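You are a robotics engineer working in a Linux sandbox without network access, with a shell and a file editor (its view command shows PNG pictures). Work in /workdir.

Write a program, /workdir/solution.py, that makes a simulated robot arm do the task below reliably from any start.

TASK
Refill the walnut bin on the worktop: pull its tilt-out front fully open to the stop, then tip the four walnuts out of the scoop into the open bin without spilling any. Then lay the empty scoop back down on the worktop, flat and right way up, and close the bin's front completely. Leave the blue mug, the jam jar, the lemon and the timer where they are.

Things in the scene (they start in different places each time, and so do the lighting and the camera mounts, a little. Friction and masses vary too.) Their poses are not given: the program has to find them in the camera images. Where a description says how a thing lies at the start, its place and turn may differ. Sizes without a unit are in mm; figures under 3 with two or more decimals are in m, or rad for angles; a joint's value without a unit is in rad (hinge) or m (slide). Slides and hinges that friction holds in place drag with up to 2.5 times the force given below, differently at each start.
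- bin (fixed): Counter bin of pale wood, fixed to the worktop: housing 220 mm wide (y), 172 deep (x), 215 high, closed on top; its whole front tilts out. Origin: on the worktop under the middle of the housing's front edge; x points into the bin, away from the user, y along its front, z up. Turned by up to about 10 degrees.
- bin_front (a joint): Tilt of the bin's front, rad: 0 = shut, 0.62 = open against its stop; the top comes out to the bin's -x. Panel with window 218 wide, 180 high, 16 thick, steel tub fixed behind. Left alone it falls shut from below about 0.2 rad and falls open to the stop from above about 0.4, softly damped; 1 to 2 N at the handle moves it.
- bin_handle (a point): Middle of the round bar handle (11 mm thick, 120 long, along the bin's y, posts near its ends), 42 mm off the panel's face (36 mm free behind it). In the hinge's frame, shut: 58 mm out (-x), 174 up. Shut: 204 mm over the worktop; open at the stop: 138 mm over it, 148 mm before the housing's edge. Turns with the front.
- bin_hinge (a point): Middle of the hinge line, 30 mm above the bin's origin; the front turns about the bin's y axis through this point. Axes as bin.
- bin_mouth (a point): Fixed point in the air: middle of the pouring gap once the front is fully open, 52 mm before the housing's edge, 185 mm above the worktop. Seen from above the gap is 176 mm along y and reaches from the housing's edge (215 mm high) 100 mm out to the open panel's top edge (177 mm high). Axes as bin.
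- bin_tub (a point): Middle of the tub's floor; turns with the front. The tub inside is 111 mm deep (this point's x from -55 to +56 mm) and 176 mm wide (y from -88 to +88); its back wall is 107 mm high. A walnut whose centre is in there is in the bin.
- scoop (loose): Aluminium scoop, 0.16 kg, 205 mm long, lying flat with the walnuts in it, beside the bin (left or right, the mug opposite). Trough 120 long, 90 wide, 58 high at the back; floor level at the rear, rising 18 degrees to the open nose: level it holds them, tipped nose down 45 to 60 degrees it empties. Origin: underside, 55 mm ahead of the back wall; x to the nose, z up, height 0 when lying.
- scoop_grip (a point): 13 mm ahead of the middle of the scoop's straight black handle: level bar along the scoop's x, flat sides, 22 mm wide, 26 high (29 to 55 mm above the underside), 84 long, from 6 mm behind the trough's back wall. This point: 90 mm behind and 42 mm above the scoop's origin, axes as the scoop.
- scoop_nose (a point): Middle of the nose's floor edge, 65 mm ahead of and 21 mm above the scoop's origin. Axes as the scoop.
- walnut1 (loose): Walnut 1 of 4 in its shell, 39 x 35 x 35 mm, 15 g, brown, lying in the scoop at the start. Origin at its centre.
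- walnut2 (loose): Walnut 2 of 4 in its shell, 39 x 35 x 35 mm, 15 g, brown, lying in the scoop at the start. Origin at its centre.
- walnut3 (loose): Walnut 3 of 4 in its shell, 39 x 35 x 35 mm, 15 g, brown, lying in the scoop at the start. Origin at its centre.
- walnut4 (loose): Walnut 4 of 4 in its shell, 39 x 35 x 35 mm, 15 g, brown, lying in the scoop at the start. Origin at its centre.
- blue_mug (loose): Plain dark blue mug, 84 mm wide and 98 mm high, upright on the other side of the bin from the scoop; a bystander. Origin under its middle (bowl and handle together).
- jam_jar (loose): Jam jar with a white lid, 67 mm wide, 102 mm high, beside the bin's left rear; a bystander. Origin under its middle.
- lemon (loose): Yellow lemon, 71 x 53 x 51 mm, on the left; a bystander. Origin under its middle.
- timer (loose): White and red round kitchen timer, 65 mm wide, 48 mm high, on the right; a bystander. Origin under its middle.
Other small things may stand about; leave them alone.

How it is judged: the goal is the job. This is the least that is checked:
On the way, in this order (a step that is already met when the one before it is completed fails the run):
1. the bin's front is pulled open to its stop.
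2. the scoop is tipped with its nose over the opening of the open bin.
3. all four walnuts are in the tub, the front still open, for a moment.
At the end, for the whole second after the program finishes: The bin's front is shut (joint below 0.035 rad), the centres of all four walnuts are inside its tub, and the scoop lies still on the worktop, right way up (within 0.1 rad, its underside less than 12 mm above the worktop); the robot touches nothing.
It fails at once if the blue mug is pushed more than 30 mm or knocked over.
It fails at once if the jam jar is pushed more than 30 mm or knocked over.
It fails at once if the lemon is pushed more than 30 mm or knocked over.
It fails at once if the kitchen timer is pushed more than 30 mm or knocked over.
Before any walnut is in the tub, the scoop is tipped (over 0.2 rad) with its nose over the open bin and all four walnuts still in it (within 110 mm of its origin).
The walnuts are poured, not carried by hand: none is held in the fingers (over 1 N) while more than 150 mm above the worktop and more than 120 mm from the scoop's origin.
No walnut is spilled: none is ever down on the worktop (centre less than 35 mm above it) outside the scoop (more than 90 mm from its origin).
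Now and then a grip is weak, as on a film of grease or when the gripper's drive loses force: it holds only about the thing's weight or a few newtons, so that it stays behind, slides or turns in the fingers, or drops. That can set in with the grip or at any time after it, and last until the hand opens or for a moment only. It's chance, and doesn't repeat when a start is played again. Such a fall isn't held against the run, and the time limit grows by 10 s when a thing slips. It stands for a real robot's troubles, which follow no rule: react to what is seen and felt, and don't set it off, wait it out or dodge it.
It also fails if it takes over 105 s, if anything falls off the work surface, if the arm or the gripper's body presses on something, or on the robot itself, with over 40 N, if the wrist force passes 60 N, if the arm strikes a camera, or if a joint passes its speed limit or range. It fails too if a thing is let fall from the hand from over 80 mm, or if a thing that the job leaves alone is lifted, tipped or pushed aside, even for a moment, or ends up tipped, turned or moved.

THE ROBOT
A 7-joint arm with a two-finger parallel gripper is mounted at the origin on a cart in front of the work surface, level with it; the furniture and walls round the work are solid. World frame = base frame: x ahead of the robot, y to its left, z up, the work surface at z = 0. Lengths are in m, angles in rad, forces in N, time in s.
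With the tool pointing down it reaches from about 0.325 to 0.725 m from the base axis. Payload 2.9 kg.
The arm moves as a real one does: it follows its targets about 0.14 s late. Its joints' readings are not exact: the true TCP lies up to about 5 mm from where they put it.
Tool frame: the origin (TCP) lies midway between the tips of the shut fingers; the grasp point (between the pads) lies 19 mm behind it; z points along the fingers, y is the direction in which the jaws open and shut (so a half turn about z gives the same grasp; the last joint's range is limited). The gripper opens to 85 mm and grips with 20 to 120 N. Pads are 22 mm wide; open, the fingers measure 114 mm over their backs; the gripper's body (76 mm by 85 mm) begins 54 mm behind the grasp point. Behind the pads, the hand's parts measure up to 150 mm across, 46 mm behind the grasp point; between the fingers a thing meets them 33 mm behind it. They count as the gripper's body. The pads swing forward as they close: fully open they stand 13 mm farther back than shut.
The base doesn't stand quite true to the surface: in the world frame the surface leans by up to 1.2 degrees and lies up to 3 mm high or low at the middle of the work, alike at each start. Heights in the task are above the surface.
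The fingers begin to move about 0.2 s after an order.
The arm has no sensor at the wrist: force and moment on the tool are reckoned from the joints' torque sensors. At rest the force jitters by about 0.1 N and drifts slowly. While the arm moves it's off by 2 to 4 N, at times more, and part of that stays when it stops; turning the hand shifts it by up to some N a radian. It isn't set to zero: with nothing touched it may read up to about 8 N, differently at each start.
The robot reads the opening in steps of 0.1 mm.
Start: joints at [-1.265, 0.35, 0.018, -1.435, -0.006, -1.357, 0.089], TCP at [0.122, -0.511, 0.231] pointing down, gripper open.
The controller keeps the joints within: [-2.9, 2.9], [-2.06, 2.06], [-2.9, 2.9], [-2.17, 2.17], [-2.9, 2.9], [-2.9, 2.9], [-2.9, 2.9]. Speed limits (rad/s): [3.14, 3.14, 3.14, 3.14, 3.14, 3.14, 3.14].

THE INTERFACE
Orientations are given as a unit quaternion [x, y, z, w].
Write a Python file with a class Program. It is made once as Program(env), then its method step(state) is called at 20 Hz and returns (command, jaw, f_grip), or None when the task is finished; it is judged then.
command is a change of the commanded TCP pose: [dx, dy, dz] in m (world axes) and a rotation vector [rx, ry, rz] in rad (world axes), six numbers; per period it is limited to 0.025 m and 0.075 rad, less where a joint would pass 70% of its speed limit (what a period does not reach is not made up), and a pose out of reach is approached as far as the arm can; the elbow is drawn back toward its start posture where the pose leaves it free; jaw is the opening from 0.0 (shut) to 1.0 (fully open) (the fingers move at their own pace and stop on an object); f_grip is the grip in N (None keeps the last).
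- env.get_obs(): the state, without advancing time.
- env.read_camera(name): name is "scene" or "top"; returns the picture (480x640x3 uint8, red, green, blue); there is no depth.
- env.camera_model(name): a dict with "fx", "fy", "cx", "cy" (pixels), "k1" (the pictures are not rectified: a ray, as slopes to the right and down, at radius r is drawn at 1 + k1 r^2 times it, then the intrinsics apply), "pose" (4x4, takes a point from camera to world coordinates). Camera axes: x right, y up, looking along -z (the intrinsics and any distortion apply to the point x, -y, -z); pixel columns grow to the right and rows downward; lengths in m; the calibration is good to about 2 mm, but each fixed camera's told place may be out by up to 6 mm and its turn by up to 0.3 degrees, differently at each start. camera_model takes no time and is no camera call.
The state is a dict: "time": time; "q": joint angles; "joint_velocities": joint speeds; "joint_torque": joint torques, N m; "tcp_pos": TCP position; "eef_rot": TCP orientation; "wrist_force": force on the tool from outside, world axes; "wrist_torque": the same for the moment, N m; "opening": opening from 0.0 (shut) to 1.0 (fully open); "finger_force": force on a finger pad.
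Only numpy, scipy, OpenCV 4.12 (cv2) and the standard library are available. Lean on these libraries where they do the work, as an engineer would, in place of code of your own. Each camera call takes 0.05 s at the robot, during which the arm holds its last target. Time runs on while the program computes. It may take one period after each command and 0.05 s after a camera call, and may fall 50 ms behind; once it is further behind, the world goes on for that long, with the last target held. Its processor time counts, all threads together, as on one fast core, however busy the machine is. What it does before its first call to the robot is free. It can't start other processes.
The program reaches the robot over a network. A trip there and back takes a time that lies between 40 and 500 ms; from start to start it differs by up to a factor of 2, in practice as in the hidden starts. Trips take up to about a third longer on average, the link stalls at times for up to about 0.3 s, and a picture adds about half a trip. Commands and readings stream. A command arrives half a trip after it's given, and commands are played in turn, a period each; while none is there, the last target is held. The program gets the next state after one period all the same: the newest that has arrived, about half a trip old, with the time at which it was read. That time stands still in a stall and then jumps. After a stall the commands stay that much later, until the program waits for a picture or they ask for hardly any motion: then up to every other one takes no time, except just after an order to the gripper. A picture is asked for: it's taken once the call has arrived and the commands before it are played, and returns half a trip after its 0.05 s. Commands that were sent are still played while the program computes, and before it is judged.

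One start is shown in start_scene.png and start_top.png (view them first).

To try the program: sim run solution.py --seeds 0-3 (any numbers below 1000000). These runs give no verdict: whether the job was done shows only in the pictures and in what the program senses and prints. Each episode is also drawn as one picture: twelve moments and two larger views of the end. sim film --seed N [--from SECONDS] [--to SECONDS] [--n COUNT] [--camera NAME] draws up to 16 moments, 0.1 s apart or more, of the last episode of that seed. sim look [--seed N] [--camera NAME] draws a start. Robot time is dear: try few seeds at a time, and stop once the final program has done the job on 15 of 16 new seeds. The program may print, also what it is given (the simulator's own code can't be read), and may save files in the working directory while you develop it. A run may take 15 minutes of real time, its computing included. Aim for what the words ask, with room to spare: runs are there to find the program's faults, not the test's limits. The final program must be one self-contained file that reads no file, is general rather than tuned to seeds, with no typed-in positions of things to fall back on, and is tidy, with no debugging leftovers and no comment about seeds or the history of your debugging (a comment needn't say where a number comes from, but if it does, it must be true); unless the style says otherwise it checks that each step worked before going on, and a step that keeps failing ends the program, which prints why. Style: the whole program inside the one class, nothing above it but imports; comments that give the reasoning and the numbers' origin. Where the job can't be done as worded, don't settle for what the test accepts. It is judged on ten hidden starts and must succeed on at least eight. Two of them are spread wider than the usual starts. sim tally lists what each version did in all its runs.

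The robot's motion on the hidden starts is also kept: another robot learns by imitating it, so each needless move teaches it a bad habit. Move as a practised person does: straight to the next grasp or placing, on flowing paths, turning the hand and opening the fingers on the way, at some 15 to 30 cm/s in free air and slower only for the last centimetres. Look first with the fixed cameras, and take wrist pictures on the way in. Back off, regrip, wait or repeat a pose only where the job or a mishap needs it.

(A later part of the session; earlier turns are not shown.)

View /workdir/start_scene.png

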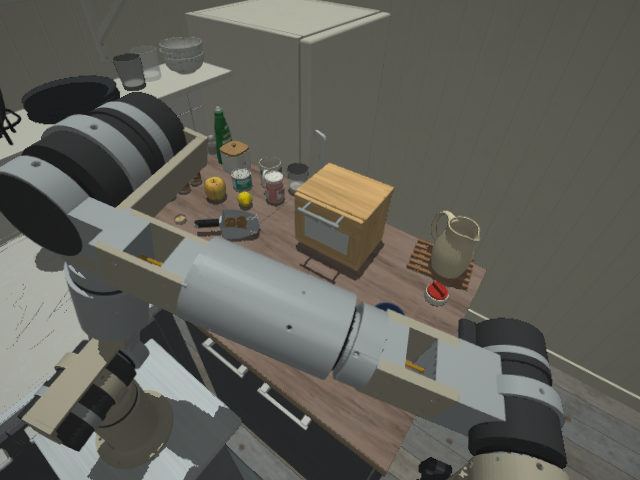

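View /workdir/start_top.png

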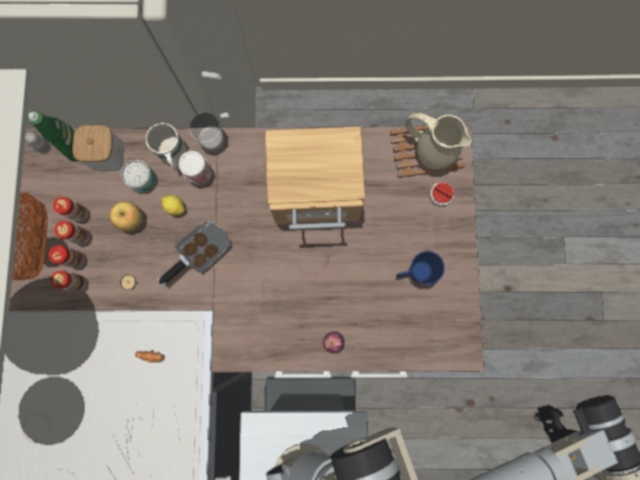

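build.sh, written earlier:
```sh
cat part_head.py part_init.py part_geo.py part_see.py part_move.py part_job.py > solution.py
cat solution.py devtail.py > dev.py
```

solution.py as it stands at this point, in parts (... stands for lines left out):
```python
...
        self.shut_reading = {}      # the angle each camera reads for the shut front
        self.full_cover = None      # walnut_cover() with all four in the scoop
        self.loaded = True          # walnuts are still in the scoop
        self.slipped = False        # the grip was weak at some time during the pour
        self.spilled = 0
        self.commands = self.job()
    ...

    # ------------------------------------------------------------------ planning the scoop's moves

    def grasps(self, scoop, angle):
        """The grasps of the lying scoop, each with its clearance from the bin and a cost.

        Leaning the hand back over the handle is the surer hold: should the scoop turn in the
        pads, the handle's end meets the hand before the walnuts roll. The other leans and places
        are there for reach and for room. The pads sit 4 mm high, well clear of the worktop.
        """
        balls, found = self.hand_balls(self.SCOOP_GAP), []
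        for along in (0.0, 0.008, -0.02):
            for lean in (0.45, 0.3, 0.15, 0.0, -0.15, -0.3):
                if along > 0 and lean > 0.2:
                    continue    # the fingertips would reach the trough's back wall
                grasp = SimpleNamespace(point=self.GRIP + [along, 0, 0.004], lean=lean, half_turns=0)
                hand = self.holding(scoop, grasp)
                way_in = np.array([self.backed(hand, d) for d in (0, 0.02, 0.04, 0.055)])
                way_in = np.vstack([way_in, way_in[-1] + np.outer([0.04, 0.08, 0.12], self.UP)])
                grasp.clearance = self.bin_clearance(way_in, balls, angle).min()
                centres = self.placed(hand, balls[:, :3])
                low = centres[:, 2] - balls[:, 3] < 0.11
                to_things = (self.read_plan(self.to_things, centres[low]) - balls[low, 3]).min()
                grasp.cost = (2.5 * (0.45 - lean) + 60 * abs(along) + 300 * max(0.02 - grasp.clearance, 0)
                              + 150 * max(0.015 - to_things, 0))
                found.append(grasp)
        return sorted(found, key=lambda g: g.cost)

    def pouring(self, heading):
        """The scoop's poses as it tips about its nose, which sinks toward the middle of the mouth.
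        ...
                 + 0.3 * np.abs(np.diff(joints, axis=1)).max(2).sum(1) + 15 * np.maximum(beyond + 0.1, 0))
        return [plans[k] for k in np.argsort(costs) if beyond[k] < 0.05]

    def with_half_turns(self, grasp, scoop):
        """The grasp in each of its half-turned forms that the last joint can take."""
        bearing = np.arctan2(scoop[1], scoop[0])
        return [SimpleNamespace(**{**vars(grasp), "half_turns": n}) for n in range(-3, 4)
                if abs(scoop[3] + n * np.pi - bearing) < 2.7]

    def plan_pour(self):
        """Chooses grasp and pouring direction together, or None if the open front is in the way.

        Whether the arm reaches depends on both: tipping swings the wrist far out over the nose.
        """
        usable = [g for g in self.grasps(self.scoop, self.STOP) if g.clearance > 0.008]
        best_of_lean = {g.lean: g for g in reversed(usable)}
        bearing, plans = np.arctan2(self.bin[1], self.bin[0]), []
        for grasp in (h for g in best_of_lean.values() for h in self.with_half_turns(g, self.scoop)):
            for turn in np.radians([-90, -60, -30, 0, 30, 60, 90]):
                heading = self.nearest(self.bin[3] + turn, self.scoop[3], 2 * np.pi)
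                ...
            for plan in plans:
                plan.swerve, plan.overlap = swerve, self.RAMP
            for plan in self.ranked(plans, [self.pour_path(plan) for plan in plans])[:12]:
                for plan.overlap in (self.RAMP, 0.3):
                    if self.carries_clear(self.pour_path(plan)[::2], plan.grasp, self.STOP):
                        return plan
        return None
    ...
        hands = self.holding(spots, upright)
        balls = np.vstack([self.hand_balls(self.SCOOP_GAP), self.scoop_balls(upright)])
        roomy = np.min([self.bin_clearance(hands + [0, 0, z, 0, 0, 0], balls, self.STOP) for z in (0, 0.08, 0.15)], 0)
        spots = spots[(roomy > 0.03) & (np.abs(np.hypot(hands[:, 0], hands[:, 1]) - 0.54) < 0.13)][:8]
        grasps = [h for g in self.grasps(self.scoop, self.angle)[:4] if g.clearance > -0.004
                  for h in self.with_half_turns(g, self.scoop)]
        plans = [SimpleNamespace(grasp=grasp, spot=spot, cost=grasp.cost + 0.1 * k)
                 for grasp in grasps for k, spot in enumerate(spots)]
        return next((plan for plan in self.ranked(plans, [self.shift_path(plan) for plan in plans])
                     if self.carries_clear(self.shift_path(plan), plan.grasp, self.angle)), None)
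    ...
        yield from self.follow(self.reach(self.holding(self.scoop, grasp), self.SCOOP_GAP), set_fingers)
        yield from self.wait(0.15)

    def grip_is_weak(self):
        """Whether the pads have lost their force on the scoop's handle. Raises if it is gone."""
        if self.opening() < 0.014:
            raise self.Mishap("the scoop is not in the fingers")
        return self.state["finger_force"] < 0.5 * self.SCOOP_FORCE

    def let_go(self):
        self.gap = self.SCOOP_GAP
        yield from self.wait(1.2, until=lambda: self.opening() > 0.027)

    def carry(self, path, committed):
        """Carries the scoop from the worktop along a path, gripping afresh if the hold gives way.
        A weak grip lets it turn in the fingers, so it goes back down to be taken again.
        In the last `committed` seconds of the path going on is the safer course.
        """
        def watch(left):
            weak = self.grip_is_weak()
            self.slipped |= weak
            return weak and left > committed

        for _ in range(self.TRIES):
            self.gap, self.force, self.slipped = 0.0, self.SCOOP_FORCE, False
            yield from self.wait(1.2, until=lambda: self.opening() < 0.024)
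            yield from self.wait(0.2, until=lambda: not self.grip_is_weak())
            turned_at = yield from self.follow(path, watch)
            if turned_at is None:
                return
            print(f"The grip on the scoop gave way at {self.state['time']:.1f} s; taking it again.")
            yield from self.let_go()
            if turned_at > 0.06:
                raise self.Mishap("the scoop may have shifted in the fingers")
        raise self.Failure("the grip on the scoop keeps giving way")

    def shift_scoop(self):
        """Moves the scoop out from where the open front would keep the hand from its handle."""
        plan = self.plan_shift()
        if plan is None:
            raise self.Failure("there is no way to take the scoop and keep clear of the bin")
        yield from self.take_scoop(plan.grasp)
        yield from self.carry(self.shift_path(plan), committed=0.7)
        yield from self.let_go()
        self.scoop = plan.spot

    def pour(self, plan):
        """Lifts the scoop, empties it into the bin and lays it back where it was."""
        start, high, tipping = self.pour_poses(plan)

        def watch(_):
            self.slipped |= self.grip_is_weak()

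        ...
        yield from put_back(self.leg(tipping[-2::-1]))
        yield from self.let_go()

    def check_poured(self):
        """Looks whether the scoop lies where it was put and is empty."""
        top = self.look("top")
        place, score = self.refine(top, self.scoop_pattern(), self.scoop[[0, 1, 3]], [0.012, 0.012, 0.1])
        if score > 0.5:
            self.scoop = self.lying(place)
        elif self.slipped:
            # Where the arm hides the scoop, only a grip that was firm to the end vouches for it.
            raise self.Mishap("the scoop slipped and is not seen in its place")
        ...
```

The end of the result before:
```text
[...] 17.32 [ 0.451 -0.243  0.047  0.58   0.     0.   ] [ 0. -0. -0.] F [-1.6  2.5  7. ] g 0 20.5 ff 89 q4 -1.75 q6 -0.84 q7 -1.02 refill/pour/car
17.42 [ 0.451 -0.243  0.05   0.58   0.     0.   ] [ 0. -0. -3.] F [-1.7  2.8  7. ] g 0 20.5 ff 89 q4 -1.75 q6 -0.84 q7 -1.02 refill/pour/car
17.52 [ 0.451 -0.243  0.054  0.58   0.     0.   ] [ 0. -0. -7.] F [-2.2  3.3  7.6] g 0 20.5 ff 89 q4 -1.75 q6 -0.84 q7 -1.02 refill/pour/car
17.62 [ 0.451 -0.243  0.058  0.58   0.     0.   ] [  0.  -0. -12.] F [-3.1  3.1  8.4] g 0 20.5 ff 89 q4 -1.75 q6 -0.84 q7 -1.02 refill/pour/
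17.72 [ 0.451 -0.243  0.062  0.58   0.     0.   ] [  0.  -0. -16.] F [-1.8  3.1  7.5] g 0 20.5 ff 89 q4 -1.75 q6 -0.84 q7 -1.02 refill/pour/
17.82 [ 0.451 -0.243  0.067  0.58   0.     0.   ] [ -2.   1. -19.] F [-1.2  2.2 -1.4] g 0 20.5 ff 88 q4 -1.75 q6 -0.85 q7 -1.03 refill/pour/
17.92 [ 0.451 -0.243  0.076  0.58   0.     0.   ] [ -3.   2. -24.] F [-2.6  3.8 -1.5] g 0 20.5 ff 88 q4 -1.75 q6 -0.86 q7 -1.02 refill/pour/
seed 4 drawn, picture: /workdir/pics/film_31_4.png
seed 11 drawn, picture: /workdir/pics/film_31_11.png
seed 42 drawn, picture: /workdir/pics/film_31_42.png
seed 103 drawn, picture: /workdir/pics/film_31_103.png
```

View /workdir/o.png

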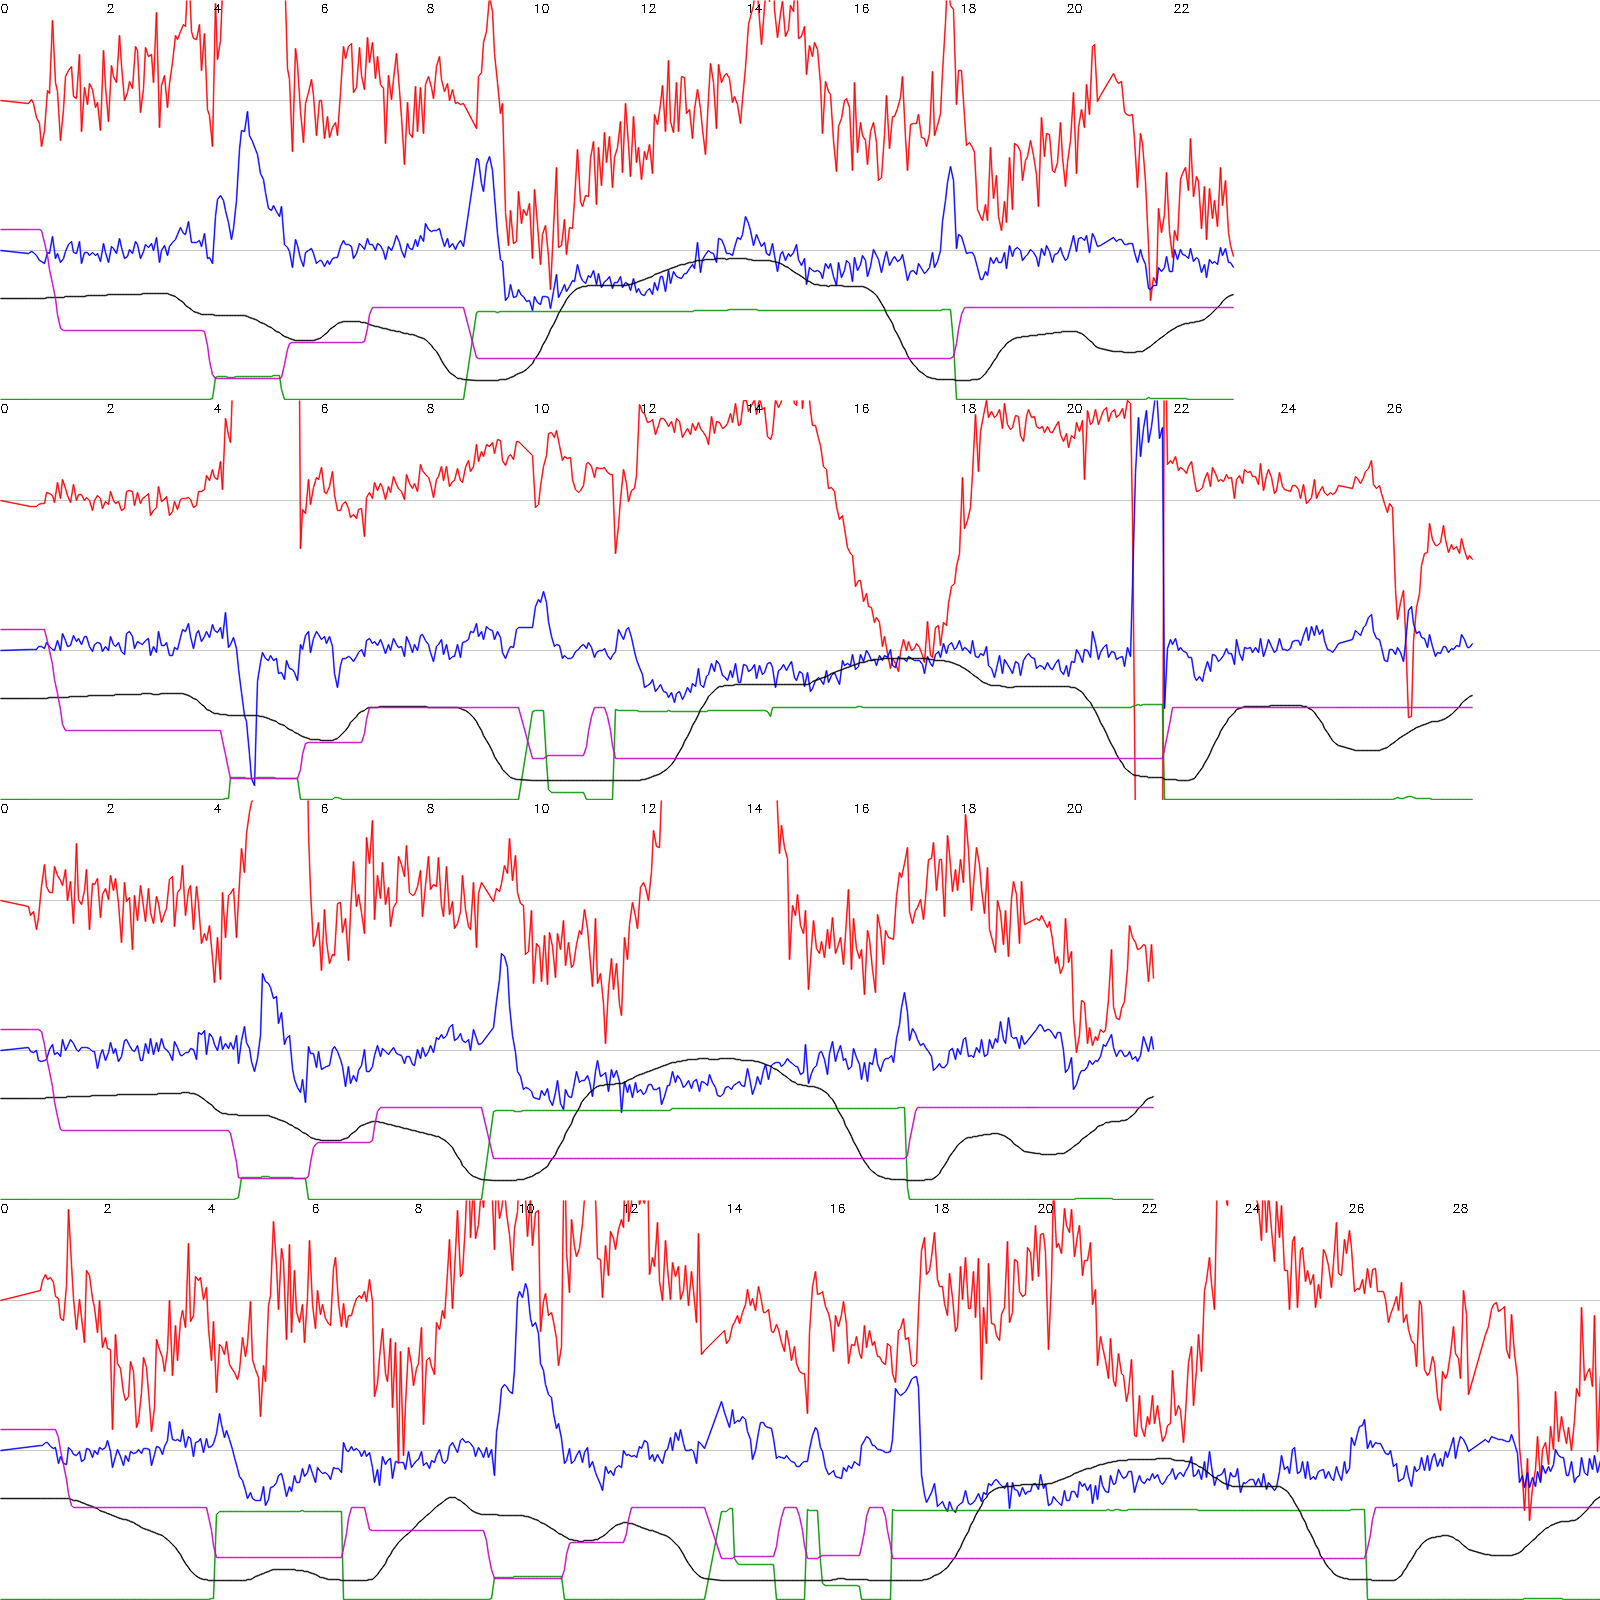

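```bash
cd /workdir; python3 - <<'E'
s=open('part_job.py').read()
a=s.index("    def grip_is_weak");b=s.index("    def let_go")
s=s[:a]+'''    def grip_is_weak(self):
        """Whether the pads have lost force on the scoop's handle. Raises if the handle is gone.

        A sound grip reads within 4 % of the force asked for; weak ones have read 40 % and less.
        """
        if self.opening() < 0.014:
            raise self.Mishap("the scoop is not in the fingers")
        return self.state["finger_force"] < 0.8 * self.force

'''+s[b:]
s=s.replace('''            weak = self.grip_is_weak()
            self.slipped |= weak
            return weak and left > committed

        for _ in range(self.TRIES):
            self.gap, self.force, self.slipped = 0.0, self.SCOOP_FORCE, False
''','''            # A lapse of a single period turns the scoop too little to matter.
            self.weak_periods += self.grip_is_weak()
            return self.weak_periods > 1 and left > committed

        for _ in range(self.GRIP_TRIES):
            self.gap, self.force, self.weak_periods = 0.0, self.SCOOP_FORCE, 0
''')
a=s.index("        def watch(_):");b=s.index("    def check_poured")
s=s[:a]+'''        def watch(left):
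            self.weak_periods += self.grip_is_weak()
            # A lighter grip lets a scoop that has turned a little settle flat without a knock.
            if left < 1.2:
                self.force = 40.0

        def put_back(first, raised_by):
            # It is let go 1 mm up, since the arm is too stiff to press it down gently.
            yield from self.follow(self.path(self.pose, [
                self.leg(first), self.leg(high + raised_by * self.UP, 0.6),
                self.leg(start + 0.015 * self.UP, plan.overlap),
                self.leg(start + 0.001 * self.UP, self.RAMP, pace=0.15)]), watch)

        # After a slip the nose may hang some 8 cm lower than it should, so it goes back higher.
        try:
            # Tipping takes the last 2.2 s; by then the nose is coming over the mouth.
            yield from self.carry(self.pour_path(plan), committed=2.2)
            yield from self.wait(0.3)
            droop = 0.08 if self.weak_periods > 1 else 0.0
            yield from put_back(tipping[-2::-1] + np.outer(np.linspace(0, droop, len(tipping))[1:], self.UP), droop)
        except self.Mishap:
            if self.gap == 0 and self.opening() > 0.014 and self.pose[2] > start[2] + 0.07:
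                yield from put_back(np.r_[self.pose[:2], high[2] + 0.08, self.pose[3], start[4:]], 0.08)
            raise
        yield from self.let_go()

'''+s[b:]
s=s.replace("elif self.slipped:","elif self.weak_periods > 1:")
open('part_job.py','w').write(s)
s=open('part_init.py').read()
s=s.replace("self.slipped = False        # the grip was weak at some time during the pour","self.weak_periods = 0       # for how long the present grip on the scoop has been weak").replace("    TRIES = 4\n","    TRIES = 4             # of the job\n    GRIP_TRIES = 7        # of a grip, which takes under 2 s\n")
open('part_init.py','w').write(s)
s=open('part_move.py').read()
s=s.replace('''    def grasps(self, scoop, angle):
        """The grasps of the lying scoop, each with its clearance from the bin and a cost.
''','''    def grasps(self, angle, least_clearance):
        """The best grasp of the lying scoop for each lean of the hand that has room by the bin.
''').replace("balls, found = self.hand_balls(self.SCOOP_GAP), []","balls, best = self.hand_balls(self.SCOOP_GAP), {}").replace("hand = self.holding(scoop, grasp)\n                way_in","hand = self.holding(self.scoop, grasp)\n                way_in")
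s=s.replace("grasp.clearance","clearance")
s=s.replace('''                found.append(grasp)
        return sorted(found, key=lambda g: g.cost)
''','''                if clearance > least_clearance and (lean not in best or grasp.cost < best[lean].cost):
                    best[lean] = grasp
        # Each comes in those of its half-turned forms that the last joint can take.
        bearing = np.arctan2(self.scoop[1], self.scoop[0])
        return [SimpleNamespace(**{**vars(grasp), "half_turns": n}) for grasp in best.values()
                for n in range(-3, 4) if abs(self.scoop[3] + n * np.pi - bearing) < 2.7]
''')
a=s.index("    def with_half_turns");b=s.index("    def plan_pour");s=s[:a]+s[b:]
s=s.replace('''        usable = [g for g in self.grasps(self.scoop, self.STOP) if g.clearance > 0.008]
        best_of_lean = {g.lean: g for g in reversed(usable)}
''','').replace("(h for g in best_of_lean.values() for h in self.with_half_turns(g, self.scoop))","self.grasps(self.STOP, 0.008)")
s=s.replace('''        grasps = [h for g in self.grasps(self.scoop, self.angle)[:4] if g.clearance > -0.004
                  for h in self.with_half_turns(g, self.scoop)]
''','').replace("for grasp in grasps for k","for grasp in self.grasps(self.angle, -0.004) for k").replace("- 0.54) < 0.13)","- 0.55) < 0.11)")
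s=s.replace('''                for plan.overlap in (self.RAMP, 0.3):
''','''                for overlap in (self.RAMP, 0.3):
                    plan.overlap = overlap
''')
s=s.replace("are there for reach and for room. The pads sit 4 mm high, well clear of the worktop.","are there for reach and for room. The pads sit 4 mm high, well clear of the worktop.\n        Costs are in seconds of motion that it is worth spending to avoid the drawback.")
open('part_move.py','w').write(s)
E
sh build.sh; export OMP_NUM_THREADS=1;  python3 tkin.py 0 410 | tail -20; cat solution.py; awk 'length>120' solution.py
```

View /workdir/pics/film_31_103.png

```text
! 37 [0.53 0.04 0.03] [ 0.46 -0.27  0.89] T 21.8 q4 -2.13(follow) -1.39 q6 -1.83 -0.78 q7 2.41 rate 1.30 rot 0.059 cl 8(follow) near -2   
! 127 [0.51 0.02 0.13] [ 0.39 -0.41  1.36] T 22.8 q4 -2.13(follow) -0.74 q6 -1.90 -0.84 q7 2.27 rate 1.28 rot 0.059 cl 17(take_scoop) near -5   
! 164 [ 0.51 -0.06 -0.05] [0.39 0.41 0.22] T 21.6 q4 -2.09(open_front) -1.29 q6 -2.08 -0.82 q7 1.64 rate 0.95 rot 0.060 cl 16(take_scoop) near -5   
! 173 [ 0.5  -0.01 -0.09] [0.48 0.33 1.85] T 22.6 q4 -2.10(open_front) -1.39 q6 -1.88 -0.85 q7 2.41 rate 1.36 rot 0.059 cl 22(follow) near -5   
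! 233 [ 0.51  0.01 -0.16] [ 0.47 -0.36 -3.06] T 25.0 q4 -2.10(open_front) -0.76 q6 -2.11 -0.83 q7 2.37 rate 1.89 rot 0.059 cl 27(take_scoop) near -4   
! 236 [ 0.61 -0.11  0.14] [ 0.42 -0.26 -1.77] T 24.4 q4 -2.05(shift_scoop) -0.80 q6 -2.24 -0.64 q7 2.25 rate 1.44 rot 0.059 cl 8(follow) near 0 SHIFT  
! 239 [ 0.49 -0.09  0.09] [ 0.46  0.24 -0.94] T 21.5 q4 -2.09(open_front) -1.40 q6 -1.72 -0.86 q7 2.35 rate 1.84 rot 0.059 cl 18(take_scoop) near -5   
! 326 [ 0.5  -0.01  0.15] [ 0.6  -0.34 -0.28] T 21.8 q4 -2.10(open_front) -1.43 q6 -2.02 -0.55 q7 1.52 rate 1.76 rot 0.059 cl 23(follow) near -6   
! 337 [ 0.5  -0.08  0.11] [0.6  0.33 2.39] T 25.2 q4 -2.09(open_front) -0.65 q6 -2.08 -0.86 q7 2.50 rate 1.13 rot 0.059 cl 28(take_scoop) near -5   
! 355 [0.5 0.1 0.1] [ 0.43 -0.35 -2.03] T 24.3 q4 -2.11(open_front) -1.37 q6 -1.76 -0.83 q7 2.08 rate 1.25 rot 0.060 cl 17(take_scoop) near -4   
! 364 [ 0.5   0.04 -0.2 ] [ 0.4   0.35 -0.45] T 20.6 q4 -2.11(open_front) -1.25 q6 -2.15 -0.82 q7 2.12 rate 0.99 rot 0.059 cl 22(take_scoop) near -4   
! 380 [ 0.5   0.03 -0.09] [0.49 0.39 1.7 ] T 23.0 q4 -2.10(open_front) -1.42 q6 -1.84 -0.81 q7 2.46 rate 1.30 rot 0.059 cl 21(take_scoop) near -5   
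! 383 [0.5  0.08 0.13] [ 0.56 -0.2  -1.96] T 23.8 q4 -2.11(open_front) -1.16 q6 -2.17 -0.85 q7 1.98 rate 1.12 rot 0.059 cl 27(take_scoop) near -6   
! 395 [0.51 0.03 0.16] [0.48 0.35 3.  ] T 24.7 q4 -2.10(open_front) -0.77 q6 -2.11 -0.85 q7 2.66 rate 1.10 rot 0.059 cl 28(take_scoop) near -5   
410 14 22.46829268292683
from types import SimpleNamespace

import cv2
import numpy as np
from scipy.ndimage import map_coordinates
from scipy.spatial.transform import Rotation


class Program:
    """Opens the bin, pours the walnuts in, lays the scoop back and shuts the bin.

    All geometry is in the worktop frame: the base frame with the worktop's lean taken
    out, so that z is the height over the worktop. A pose is six numbers,
    [x, y, z, yaw, pitch, roll]. For the hand it is that of the grasp point, and with all
    angles zero the fingers point down and the jaws open along y. Yaw is never wrapped,
    so a pose also says which way round the wrist turns to get there.
    """

    PERIOD = 0.05

    # The worktop in the base frame, from touching it with the fingertips at four places:
    # z = -0.0075 + 0.019 x - 0.0045 y. The base stands the same way at each start.
    LEAN = Rotation.from_rotvec([-0.0045, -0.019, 0.0]).as_matrix()
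    LEVEL = np.array([0.0, 0.0, -0.0075])
    # The touches include the joint readings' error. The two cameras agree about the bin,
    # on average, with the worktop 3.5 mm lower than that.
    LEVEL_SEEN = LEVEL - [0.0, 0.0, 0.0035]

    # The arm, fitted to logged joint readings and TCP poses: each joint's axis (index and
    # sign) and the link that follows it. The last link ends at the grasp point.
    SHOULDER = np.array([0.0, 0.0, 0.2278])
    AXES = ((2, 1), (1, 1), (2, 1), (1, -1), (2, 1), (1, -1), (2, 1))
    LINKS = np.array([[0, 0.0656, 0], [0, 0, 0.4238], [0, -0.0570, 0], [0, 0, 0.3854],
                      [0, -0.0526, 0], [0, 0, 0], [0, 0, 0.2938]])
    START_JOINTS = np.array([-1.265, 0.35, 0.018, -1.435, -0.006, -1.357, 0.089])
    # The controller's ranges less 0.1 rad. Elbow and wrist also stay bent, away from
    # the stretched postures in which the joints would have to race.
    JOINT_LOW = np.array([-2.8, -1.96, -2.8, -2.07, -2.8, -2.3, -2.8])
    JOINT_HIGH = np.array([2.8, 1.96, 2.8, -0.62, 2.8, -0.3, 2.8])

    # Sizes from the task's description.
    TIP = 0.019                                      # fingertips beyond the grasp point
    STROKE = 0.085
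    STOP = 0.62                                      # the front's angle when fully open
    HINGE = np.array([0.0, 0.0, 0.030])              # in the bin's frame
    BAR = np.array([-0.058, 0.0, 0.174])             # handle, in the hinge's frame
    GRIP = np.array([-0.090, 0.0, 0.042])            # in the scoop's frame
    NOSE = np.array([0.065, 0.0, 0.021])

    # Plan views cover the arm's reach before the robot (x and y ranges) in square cells.
    AREA = ((0.2, 0.98), (-0.62, 0.66))
    CELL = 0.005

    OPEN, SHUT = 0.57, 0.025    # bounds on the front's angle, which the cameras read to about 0.015
    BAR_GAP = 0.034       # puts the inner finger midway in the 36 mm behind the bin's handle
    SCOOP_GAP = 0.046     # 12 mm to spare on each side of the scoop's handle
    SCOOP_FORCE = 90.0    # the load hangs some 8 cm ahead of the pads and tries to turn in them
    CARRY_HEIGHT = 0.235  # the scoop's underside passes 2 cm over the bin's lid
    POUR_PITCH = 1.0      # 57 degrees; it empties at 45 to 60

    SPEED = 0.28          # m/s
    TURN_RATE = 1.2       # rad/s, of the 1.5 that commands allow
    JOINT_RATE = 1.9      # rad/s, of the 2.2 above which commands are cut short
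    RAMP = 0.7            # s to reach full speed: 0.8 m/s2 at most, and the scoop's lip holds 3
    BUMP = 25.0           # N over the reading before a move that counts as running into something
    TRIES = 4             # of the job
    GRIP_TRIES = 7        # of a grip, which takes under 2 s
    UP = np.eye(6)[2]

    class Mishap(Exception):
        """A step went wrong in a way that trying again may mend."""

    class Failure(Exception):
        """The job can't be finished."""

    def __init__(self, env):
        self.env = env
        self.state = None
        self.pose = None
        self.gap, self.force = self.STROKE, 20.0
        self.worktop_colour = None
        self.camera_error = {"top": np.zeros(3), "scene": np.zeros(3)}
        self.bin = self.scoop = None
        self.to_covered = self.to_things = None
        self.angle = 0.0            # of the bin's front
        self.shut_reading = {}      # the angle each camera reads for the shut front
        self.full_cover = None      # walnut_cover() with all four in the scoop
        self.loaded = True          # walnuts are still in the scoop
        self.weak_periods = 0       # for how long the present grip on the scoop has been weak
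        self.spilled = 0
        self.commands = self.job()

    def step(self, state):
        self.state = state
        try:
            command = next(self.commands, None)
        except self.Failure as failure:
            print(f"Stopped at {state['time']:.1f} s: {failure}")
            return None
        return None if command is None else (command, self.gap / self.STROKE, self.force)

    # ------------------------------------------------------------------ geometry

    @staticmethod
    def rotation(pose):
        """Yaw about z after pitch about y after roll about x, for one pose or for many."""
        angles = np.asarray(pose, float)[..., 3:]
        flat = Rotation.from_euler("ZYX", angles.reshape(-1, 3)).as_matrix()
        return flat.reshape(angles.shape[:-1] + (3, 3))

    def placed(self, pose, points):
        """Points of a body (n x 3) in the worktop frame, for one pose or for many."""
        pose = np.asarray(pose, float)
        return np.asarray(points) @ self.rotation(pose).swapaxes(-1, -2) + pose[..., None, :3]

    def seen_from(self, pose, points):
        """Points of the worktop frame in the frame of a body."""
        return (points - pose[:3]) @ self.rotation(pose)

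    @staticmethod
    def lying(place):
        """The pose of a thing standing on the worktop at (x, y, yaw), for one place or for many."""
        return np.asarray(place, float) @ np.eye(6)[[0, 1, 3]]

    @staticmethod
    def grid(xs, ys, zs):
        return np.stack(np.meshgrid(xs, ys, zs, indexing="ij"), -1).reshape(-1, 3).astype(float)

    @staticmethod
    def nearest(angle, to, period):
        """The angle, give or take whole periods, that lies nearest to another."""
        return angle + period * np.round((to - angle) / period)

    def front_pose(self, angle):
        """The pose of the hinge's frame with the front tilted out by the angle, or by each of many."""
        return self.bin + np.r_[self.HINGE, 0, 0, 0] - np.multiply.outer(angle, np.eye(6)[4])

    def raised(self, pose, height):
        """The pose moved straight up to a height; one that is higher already stays."""
        return np.r_[pose[:2], max(pose[2], height), pose[3:]]

    def backed(self, pose, distance):
        """The hand's pose drawn back along its fingers."""
        return np.r_[self.placed(pose, [[0, 0, distance]])[0], pose[3:]]

    def holding(self, scoop, grasp):
        """The hand's pose when it holds the scoop at a pose (or at each of many) with a grasp.

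        The hand may be a number of half turns from the scoop, which reverses its pitch if odd.
        """
        scoop = np.asarray(scoop, float)
        hand = np.zeros(scoop.shape)
        hand[..., :3] = self.placed(scoop, [grasp.point])[..., 0, :]
        hand[..., 3] = scoop[..., 3] + np.pi * grasp.half_turns
        hand[..., 4] = (scoop[..., 4] - grasp.lean) * (-1.0) ** grasp.half_turns
        return hand

    def hand_balls(self, gap):
        """The hand at a gap between the pads as balls (x, y, z, radius) about the grasp point."""
        side = [[0, gap / 2 + 0.005, -0.009, 0.010], [0, gap / 2 + 0.005, 0.008, 0.011],
                [0, gap / 2 + 0.020, 0.034, 0.012], [0, 0.050, 0.055, 0.014], [0, 0.055, 0.08, 0.014]]
        middle = [[0, 0, z, 0.042] for z in (0.085, 0.12, 0.16, 0.20, 0.24)] + [[0, 0, 0.294, 0.08]]
        return np.vstack([side, np.multiply(side, [1, -1, 1, 1]), middle])

    def scoop_balls(self, grasp):
        """The corners of the held scoop as balls in the hand's frame."""
        side = [[0.057, 0.04, 0.024], [0.03, 0.042, 0.014], [0, 0.042, 0.004], [-0.052, 0.042, 0.004]]
        points = np.vstack([side, np.multiply(side, [1, -1, 1]), [[0.062, 0, 0.024], [-0.14, 0, 0.033]]])
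        local = self.seen_from(self.holding(np.zeros(6), grasp), points)
        return np.c_[local, np.full(len(local), 0.004)]

    def bin_clearance(self, poses, balls, angle):
        """The least distance at each pose between the balls and the bin with its front at an angle."""
        def to_box(local, low, high):
            out = np.maximum(np.subtract(low, local), local - high)
            return np.linalg.norm(np.maximum(out, 0), axis=-1) + np.minimum(out.max(-1), 0)

        points = self.placed(poses, balls[:, :3])
        fixed, front = self.seen_from(self.bin, points), self.seen_from(self.front_pose(angle), points)
        for local in (fixed, front):
            local[..., 1] = np.abs(local[..., 1])    # the bin's two halves are alike
        distances = [to_box(fixed, [0, -0.114, 0], [0.174, 0.114, 0.215]),           # housing
                     to_box(fixed, [-0.15 * angle, 0.085, 0.1], [0, 0.095, 0.195]),  # the tub's side
                     to_box(front, [-0.016, -0.109, 0], [0, 0.109, 0.180]),          # panel
                     to_box(front, [-0.064, -0.06, 0.168], [-0.052, 0.06, 0.180]),   # bar
                     to_box(front, [-0.064, 0.042, 0.168], [0, 0.054, 0.180])]       # post
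        return (np.min(distances, axis=0) - balls[:, 3]).min(-1)

    def arm_pose(self, joints):
        """The grasp point, the hand's rotation and the Jacobian for rows of joint angles."""
        count = len(joints)
        turn, point = np.tile(np.eye(3), (count, 1, 1)), np.tile(self.SHOULDER, (count, 1))
        axes, pivots = np.empty((count, 7, 3)), np.empty((count, 7, 3))
        for i, (axis, sign) in enumerate(self.AXES):
            axes[:, i], pivots[:, i] = sign * turn[:, :, axis], point
            turn = turn @ Rotation.from_rotvec(np.outer(sign * joints[:, i], np.eye(3)[axis])).as_matrix()
            point = point + turn @ self.LINKS[i]
        jacobian = np.concatenate([np.cross(axes, point[:, None] - pivots), axes], 2).swapaxes(1, 2)
        # The last link's z runs along the fingers; the hand's frame here has z toward the wrist.
        return point, turn * [-1, 1, -1], jacobian

    def beyond_range(self, joints):
        """By how much each track of joint angles breaks the working ranges; negative if it doesn't."""
        return np.maximum(self.JOINT_LOW - joints, joints - self.JOINT_HIGH).max((-2, -1))

    def predict_joints(self, paths, seconds):
        """The joint angles along paths (paths x poses x 6) whose poses are so many seconds apart.

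        The elbow is drawn toward its start posture at a rate that matches logged
        runs of the controller to about 0.1 rad.
        """
        goals, turns = paths[..., :3] @ self.LEAN.T + self.LEVEL, self.LEAN @ self.rotation(paths)
        joints, track = np.tile(self.state["q"], (len(paths), 1)), []
        for k in range(paths.shape[1]):
            point, turn, jacobian = self.arm_pose(joints)
            twist = Rotation.from_matrix(turns[:, k] @ turn.swapaxes(1, 2)).as_rotvec()
            pull = 0.8 * seconds * (self.START_JOINTS - joints) * [0, 1, 1, 1, 1, 1, 0]
            error = np.c_[goals[:, k] - point, twist][..., None] - jacobian @ pull[..., None]
            step = jacobian.swapaxes(1, 2) @ np.linalg.solve(
                jacobian @ jacobian.swapaxes(1, 2) + 2e-4 * np.eye(6), error)
            joints = joints + pull + np.clip(step[..., 0], -0.8, 0.8)
            track.append(joints)
        return np.stack(track, 1)

    # ------------------------------------------------------------------ seeing

    def look(self, name):
        """Takes a picture and turns it into maps that say how well each pixel fits a material.

        Colour ratios taken against the worktop's own hardly change with the light's tint
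        or with shadows. Measured that way (log R/G, log G/B), bare metal is about
        (-0.15, -0.09), the bin's wood (0, 0.22), and a walnut (0.09, 0.22) and dark.
        """
        picture = self.env.read_camera(name).astype(np.float32)
        view = SimpleNamespace(name=name, model=self.env.camera_model(name))
        r, g, b = cv2.split(cv2.log(picture + 6))
        view.red, view.yellow, view.light = r - g, g - b, (r + g + b) / 3
        if self.worktop_colour is None:
            # The first picture is from above, and most of the space before the robot is bare.
            spots = self.grid(np.linspace(0.3, 0.8, 25), np.linspace(-0.4, 0.25, 30), [0])
            self.worktop_colour = [float(np.median(self.sample(view, m, spots)))
                                   for m in ("red", "yellow", "light")]
        red, yellow, light = (m - c for m, c in
< truncated lines 259-707 >
...5)], 0)
        spots = spots[(roomy > 0.03) & (np.abs(np.hypot(hands[:, 0], hands[:, 1]) - 0.55) < 0.11)][:8]
        plans = [SimpleNamespace(grasp=grasp, spot=spot, cost=grasp.cost + 0.1 * k)
                 for grasp in self.grasps(self.angle, -0.004) for k, spot in enumerate(spots)]
        return next((plan for plan in self.ranked(plans, [self.shift_path(plan) for plan in plans])
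                     if self.carries_clear(self.shift_path(plan), plan.grasp, self.angle)), None)

    def shift_path(self, plan):
        """The hand's path for a short hop of the scoop, just clear of the worktop."""
        start, goal = self.holding([self.scoop, plan.spot], plan.grasp)
        return self.path(start, [self.leg(start + 0.025 * self.UP, pace=0.3), self.leg(goal + 0.025 * self.UP, 0.45),
                                 self.leg(goal + 0.001 * self.UP, 0.5, pace=0.3)])

    # ------------------------------------------------------------------ the bin's front

    def at_bar(self, angles, leans, behind, above, yaw):
        """The hand's poses for angles of the front, with the grasp point behind and above the bar.

        Behind and above are in the frame of the hand, which leans toward the robot. It leans
        less than asked where the arm can't fold so far: the wrist stays 0.42 m or more from
        the shoulder, and the elbow's range ends at about 0.40.
        """
        def offset(lean, back, up):
            lean, back, up = np.broadcast_arrays(lean, back, up)
            local = [-back * np.cos(lean) - up * np.sin(lean), 0 * lean, up * np.cos(lean) - back * np.sin(lean)]
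            return np.stack(local, -1) @ self.rotation(self.bin).T

        angles, leans, behind, above = np.broadcast_arrays(angles, leans, behind, above)
        bars = self.placed(self.front_pose(angles), [self.BAR])[:, 0]
        tried = np.linspace(0.6, -0.3, 19)
        wrists = bars[:, None] + offset(tried, behind[:, None], above[:, None] + self.LINKS[-1, 2])
        spans = np.linalg.norm(wrists - self.SHOULDER, axis=-1)
        most = [np.interp(0, row - 0.42 - 0.06 * np.maximum(tried, 0), tried) for row in spans]
        leans, turn = np.minimum(leans, most), yaw - self.bin[3]
        return np.c_[bars + offset(leans, behind, above), np.full(len(bars), yaw),
                     -leans * np.cos(turn), -leans * np.sin(turn)]

    def see_front(self, first):
        """The front's angle as the first camera that shows the handle sees it, or None."""
        for name in sorted(self.camera_error, key=lambda other: other != first):
            angle = self.front_angle(self.look(name))
            if angle is not None:
                return angle - self.shut_reading[name]
        return None

    def open_front(self):
        """Takes the handle from above and draws it along its arc to the stop."""
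        yaw = self.nearest(self.bin[3] + np.pi / 2, np.clip(self.pose[3], -2, 2), np.pi)
        angles = np.linspace(self.angle, self.STOP - 0.01, 16)
        arc = self.at_bar(angles, 0.1 + 0.4 * angles, 0.0, 0.006, yaw)
        # The lean that is possible at the stop sets an even turn of the hand over the whole pull.
        arc[:, 4:] = np.linspace(arc[0, 4:], arc[-1, 4:], len(arc))

        def set_fingers(left):
            # Ordered now, the fingers start as the arm arrives. They are set 2 mm
            # under the bar's thickness: a light pinch in which it can turn.
            self.gap = 0.009 if left < 0.1 else self.BAR_GAP

        def ease_off(left):
            if self.opening() < 0.0094:
                raise self.Mishap("the fingers missed the bin's handle")
            # Toward the end the front's own weight pulls it outward. Slack fingers
            # let it down onto the stop without forcing it there.
            if left < 0.55:
                self.gap = 0.028

        self.force = 20.0
        yield from self.follow(self.reach(arc[0], self.BAR_GAP), set_fingers)
        yield from self.wait(1.2, until=lambda: self.opening() < 0.015)
        yield from self.follow(self.path(self.pose, [self.leg(arc[1:], pace=0.45)]), ease_off)
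        self.angle = self.STOP

    def push_arc(self):
        """The hand's poses for pushing the handle shut with the sides of the fingers.

        The bar has to rise steeply at first and binds on fingers that rise any less. So they
        start low, 13 mm short of it, slide up it by 11 mm, and lean under it as reach allows.
        """
        # From the stop the push ends 9 mm early, well inside the range from which the front falls
        # shut, so that it can't jam against the housing. A front that has stuck is pushed home.
        angles = np.linspace(self.angle, 0.05 if self.angle > 0.25 else -0.01, 16)
        above = np.interp(angles, [0.35, self.STOP], [-0.002, -0.013])
        behind = np.full(len(angles), 0.0165)    # half a pad and half the bar
        return self.at_bar(np.r_[angles[0], angles], 0.4, np.r_[behind[0] + 0.013, behind],
                           np.r_[above[0] - 0.008, above], self.bin[3])

    def shut_front(self, arc):
        # The hand leaves up and to the left, out of both cameras' view of the handle.
        away = arc[-1] + np.r_[self.rotation(self.bin) @ [-0.05, 0.03, 0.07], 0, 0, 0]
        pace = 0.5 if self.angle > 0.25 else 0.08
        yield from self.follow(self.path(self.pose, [self.leg(arc[1:], pace=pace), self.leg(away, 0.3)]))
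        for _ in range(2):
            angle = self.see_front("top")
            if angle is not None and angle < self.SHUT:
                return
            yield from self.wait(0.6)
        raise self.Mishap("the bin's front is not seen shut")

    # ------------------------------------------------------------------ the scoop

    def take_scoop(self, grasp):
        """Brings the fingers round the scoop's handle and starts them closing."""
        def set_fingers(left):
            if left < 0.1:
                self.gap, self.force = 0.0, self.SCOOP_FORCE
            elif left < 1 or self.bin_clearance(self.pose, self.hand_balls(self.SCOOP_GAP), self.angle) > 0.02:
                self.gap = self.SCOOP_GAP

        yield from self.follow(self.reach(self.holding(self.scoop, grasp), self.SCOOP_GAP), set_fingers)
        yield from self.wait(0.15)

    def grip_is_weak(self):
        """Whether the pads have lost force on the scoop's handle. Raises if the handle is gone.

        A sound grip reads within 4 % of the force asked for; weak ones have read 40 % and less.
        """
        if self.opening() < 0.014:
            raise self.Mishap("the scoop is not in the fingers")
        return self.state["finger_force"] < 0.8 * self.force

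    def let_go(self):
        self.gap = self.SCOOP_GAP
        yield from self.wait(1.2, until=lambda: self.opening() > 0.027)

    def carry(self, path, committed):
        """Carries the scoop from the worktop along a path, gripping afresh if the hold gives way.

        A weak grip lets it turn in the fingers, so it goes back down to be taken again.
        In the last `committed` seconds of the path going on is the safer course.
        """
        def watch(left):
            # A lapse of a single period turns the scoop too little to matter.
            self.weak_periods += self.grip_is_weak()
            return self.weak_periods > 1 and left > committed

        for _ in range(self.GRIP_TRIES):
            self.gap, self.force, self.weak_periods = 0.0, self.SCOOP_FORCE, 0
            yield from self.wait(1.2, until=lambda: self.opening() < 0.024)
            yield from self.wait(0.2, until=lambda: not self.grip_is_weak())
            turned_at = yield from self.follow(path, watch)
            if turned_at is None:
                return
            print(f"The grip on the scoop gave way at {self.state['time']:.1f} s; taking it again.")
            yield from self.let_go()
            if turned_at > 0.06:
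                raise self.Mishap("the scoop may have shifted in the fingers")
        raise self.Failure("the grip on the scoop keeps giving way")

    def shift_scoop(self):
        """Moves the scoop out from where the open front would keep the hand from its handle."""
        plan = self.plan_shift()
        if plan is None:
            raise self.Failure("there is no way to take the scoop and keep clear of the bin")
        yield from self.take_scoop(plan.grasp)
        yield from self.carry(self.shift_path(plan), committed=0.7)
        yield from self.let_go()
        self.scoop = plan.spot

    def pour(self, plan):
        """Lifts the scoop, empties it into the bin and lays it back where it was."""
        start, high, tipping = self.pour_poses(plan)

        def watch(left):
            self.weak_periods += self.grip_is_weak()
            # A lighter grip lets a scoop that has turned a little settle flat without a knock.
            if left < 1.2:
                self.force = 40.0

        def put_back(first, raised_by):
            # It is let go 1 mm up, since the arm is too stiff to press it down gently.
            yield from self.follow(self.path(self.pose, [
                self.leg(first), self.leg(high + raised_by * self.UP, 0.6),
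                self.leg(start + 0.015 * self.UP, plan.overlap),
                self.leg(start + 0.001 * self.UP, self.RAMP, pace=0.15)]), watch)

        # After a slip the nose may hang some 8 cm lower than it should, so it goes back higher.
        try:
            # Tipping takes the last 2.2 s; by then the nose is coming over the mouth.
            yield from self.carry(self.pour_path(plan), committed=2.2)
            yield from self.wait(0.3)
            droop = 0.08 if self.weak_periods > 1 else 0.0
            yield from put_back(tipping[-2::-1] + np.outer(np.linspace(0, droop, len(tipping))[1:], self.UP), droop)
        except self.Mishap:
            if self.gap == 0 and self.opening() > 0.014 and self.pose[2] > start[2] + 0.07:
                yield from put_back(np.r_[self.pose[:2], high[2] + 0.08, self.pose[3], start[4:]], 0.08)
            raise
        yield from self.let_go()

    def check_poured(self):
        """Looks whether the scoop lies where it was put and is empty."""
        top = self.look("top")
        place, score = self.refine(top, self.scoop_pattern(), self.scoop[[0, 1, 3]], [0.012, 0.012, 0.1])
        if score > 0.5:
            self.scoop = self.lying(place)
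        elif self.weak_periods > 1:
            # Where the arm hides the scoop, only a grip that was firm to the end vouches for it.
            raise self.Mishap("the scoop slipped and is not seen in its place")
        self.count_walnuts(top)
        if self.loaded:
            raise self.Mishap("walnuts are left in the scoop")

    def count_walnuts(self, top):
        # One walnut makes a quarter of the cover that was seen at the start.
        self.loaded = self.walnut_cover(top) > 0.1 * self.full_cover
        self.spilled = self.stray_walnuts(top)

    # ------------------------------------------------------------------ the job

    def survey(self):
        """Finds the bin, the scoop and the free worktop from the start posture."""
        top, scene = self.look("top"), self.look("scene")
        self.bin = self.find_bin(top, scene)
        if self.bin is None:
            raise self.Failure("the bin is not seen")
        self.scoop = self.find_scoop(top)
        if self.scoop is None:
            raise self.Failure("the scoop is not seen")
        self.map_worktop(top)
        self.full_cover = self.walnut_cover(top)
        for view in (top, scene):
            angle = self.front_angle(view)
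            self.shut_reading[view.name] = angle if angle is not None and angle < 0.05 else 0.0

    def take_stock(self):
        """After a mishap: lets go, moves out of the top camera's view and sees how things stand."""
        if self.gap < 0.014:
            self.gap = self.SCOOP_GAP if self.gap == 0 else self.BAR_GAP
            yield from self.wait(1.2, until=lambda: self.opening() > 0.027)
        side = -np.sign(self.scoop[1])
        away = self.backed(self.pose, 0.055) if self.pose[2] < 0.24 else self.pose
        lookout = np.array([0.38, 0.3 * side, 0.29, np.clip(self.pose[3], -1.2, 1.2), 0, 0])
        yield from self.follow(self.path(self.pose, [
            self.leg(away), self.leg(self.raised(away, 0.29), self.RAMP), self.leg(lookout, 0.4)]))
        yield from self.wait(0.5)
        # At rest in free air the arm is where it was told, even if commands were cut short.
        self.pose = self.measured_pose()
        top = self.look("top")
        scoop, angle = self.find_scoop(top), self.see_front("top")
        if scoop is None:
            raise self.Failure("the scoop is not seen lying on the worktop")
        if angle is None:
            raise self.Failure("the bin's handle is not seen")
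        self.scoop, self.angle = scoop, float(np.clip(angle, 0, self.STOP))
        self.count_walnuts(top)

    def refill(self):
        """Does whatever is left of the job."""
        pouring = self.loaded
        if pouring:
            plan = self.plan_pour()
            if plan is None:
                yield from self.shift_scoop()
                plan = self.plan_pour()
            if plan is None:
                raise self.Failure("the arm can't bring the scoop to the bin's mouth")
            if self.angle < self.OPEN:
                yield from self.open_front()
            yield from self.take_scoop(plan.grasp)
            # While the fingers close, the camera on the side away from the arm checks the front.
            angle = self.see_front("scene" if self.scoop[1] > self.bin[1] else "top")
            if angle is None or angle < self.OPEN:
                raise self.Mishap("the bin's front is not seen open")
            yield from self.pour(plan)
        if self.angle >= self.SHUT:
            arc = self.push_arc()
            yield from self.follow(self.reach(arc[0], self.SCOOP_GAP))
            if pouring:
                self.check_poured()
            yield from self.shut_front(arc)

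    def job(self):
        # Commands are changes of the commanded pose, which begins as that of the start posture.
        point, turn, _ = self.arm_pose(self.START_JOINTS[None])
        self.pose = self.hand_pose(point[0], turn[0], self.START_JOINTS[0])
        self.survey()
        for attempt in range(self.TRIES):
            try:
                if attempt:
                    yield from self.take_stock()
                yield from self.refill()
            except self.Mishap as mishap:
                print(f"Mishap at {self.state['time']:.1f} s: {mishap}.")
                continue
            if self.spilled:
                raise self.Failure(f"the bin is shut, but {self.spilled} walnut(s) lie on the worktop")
            print(f"Done at {self.state['time']:.1f} s: the scoop is empty and the bin is shut.")
            return
        raise self.Failure(f"still not done after {self.TRIES} tries")
```

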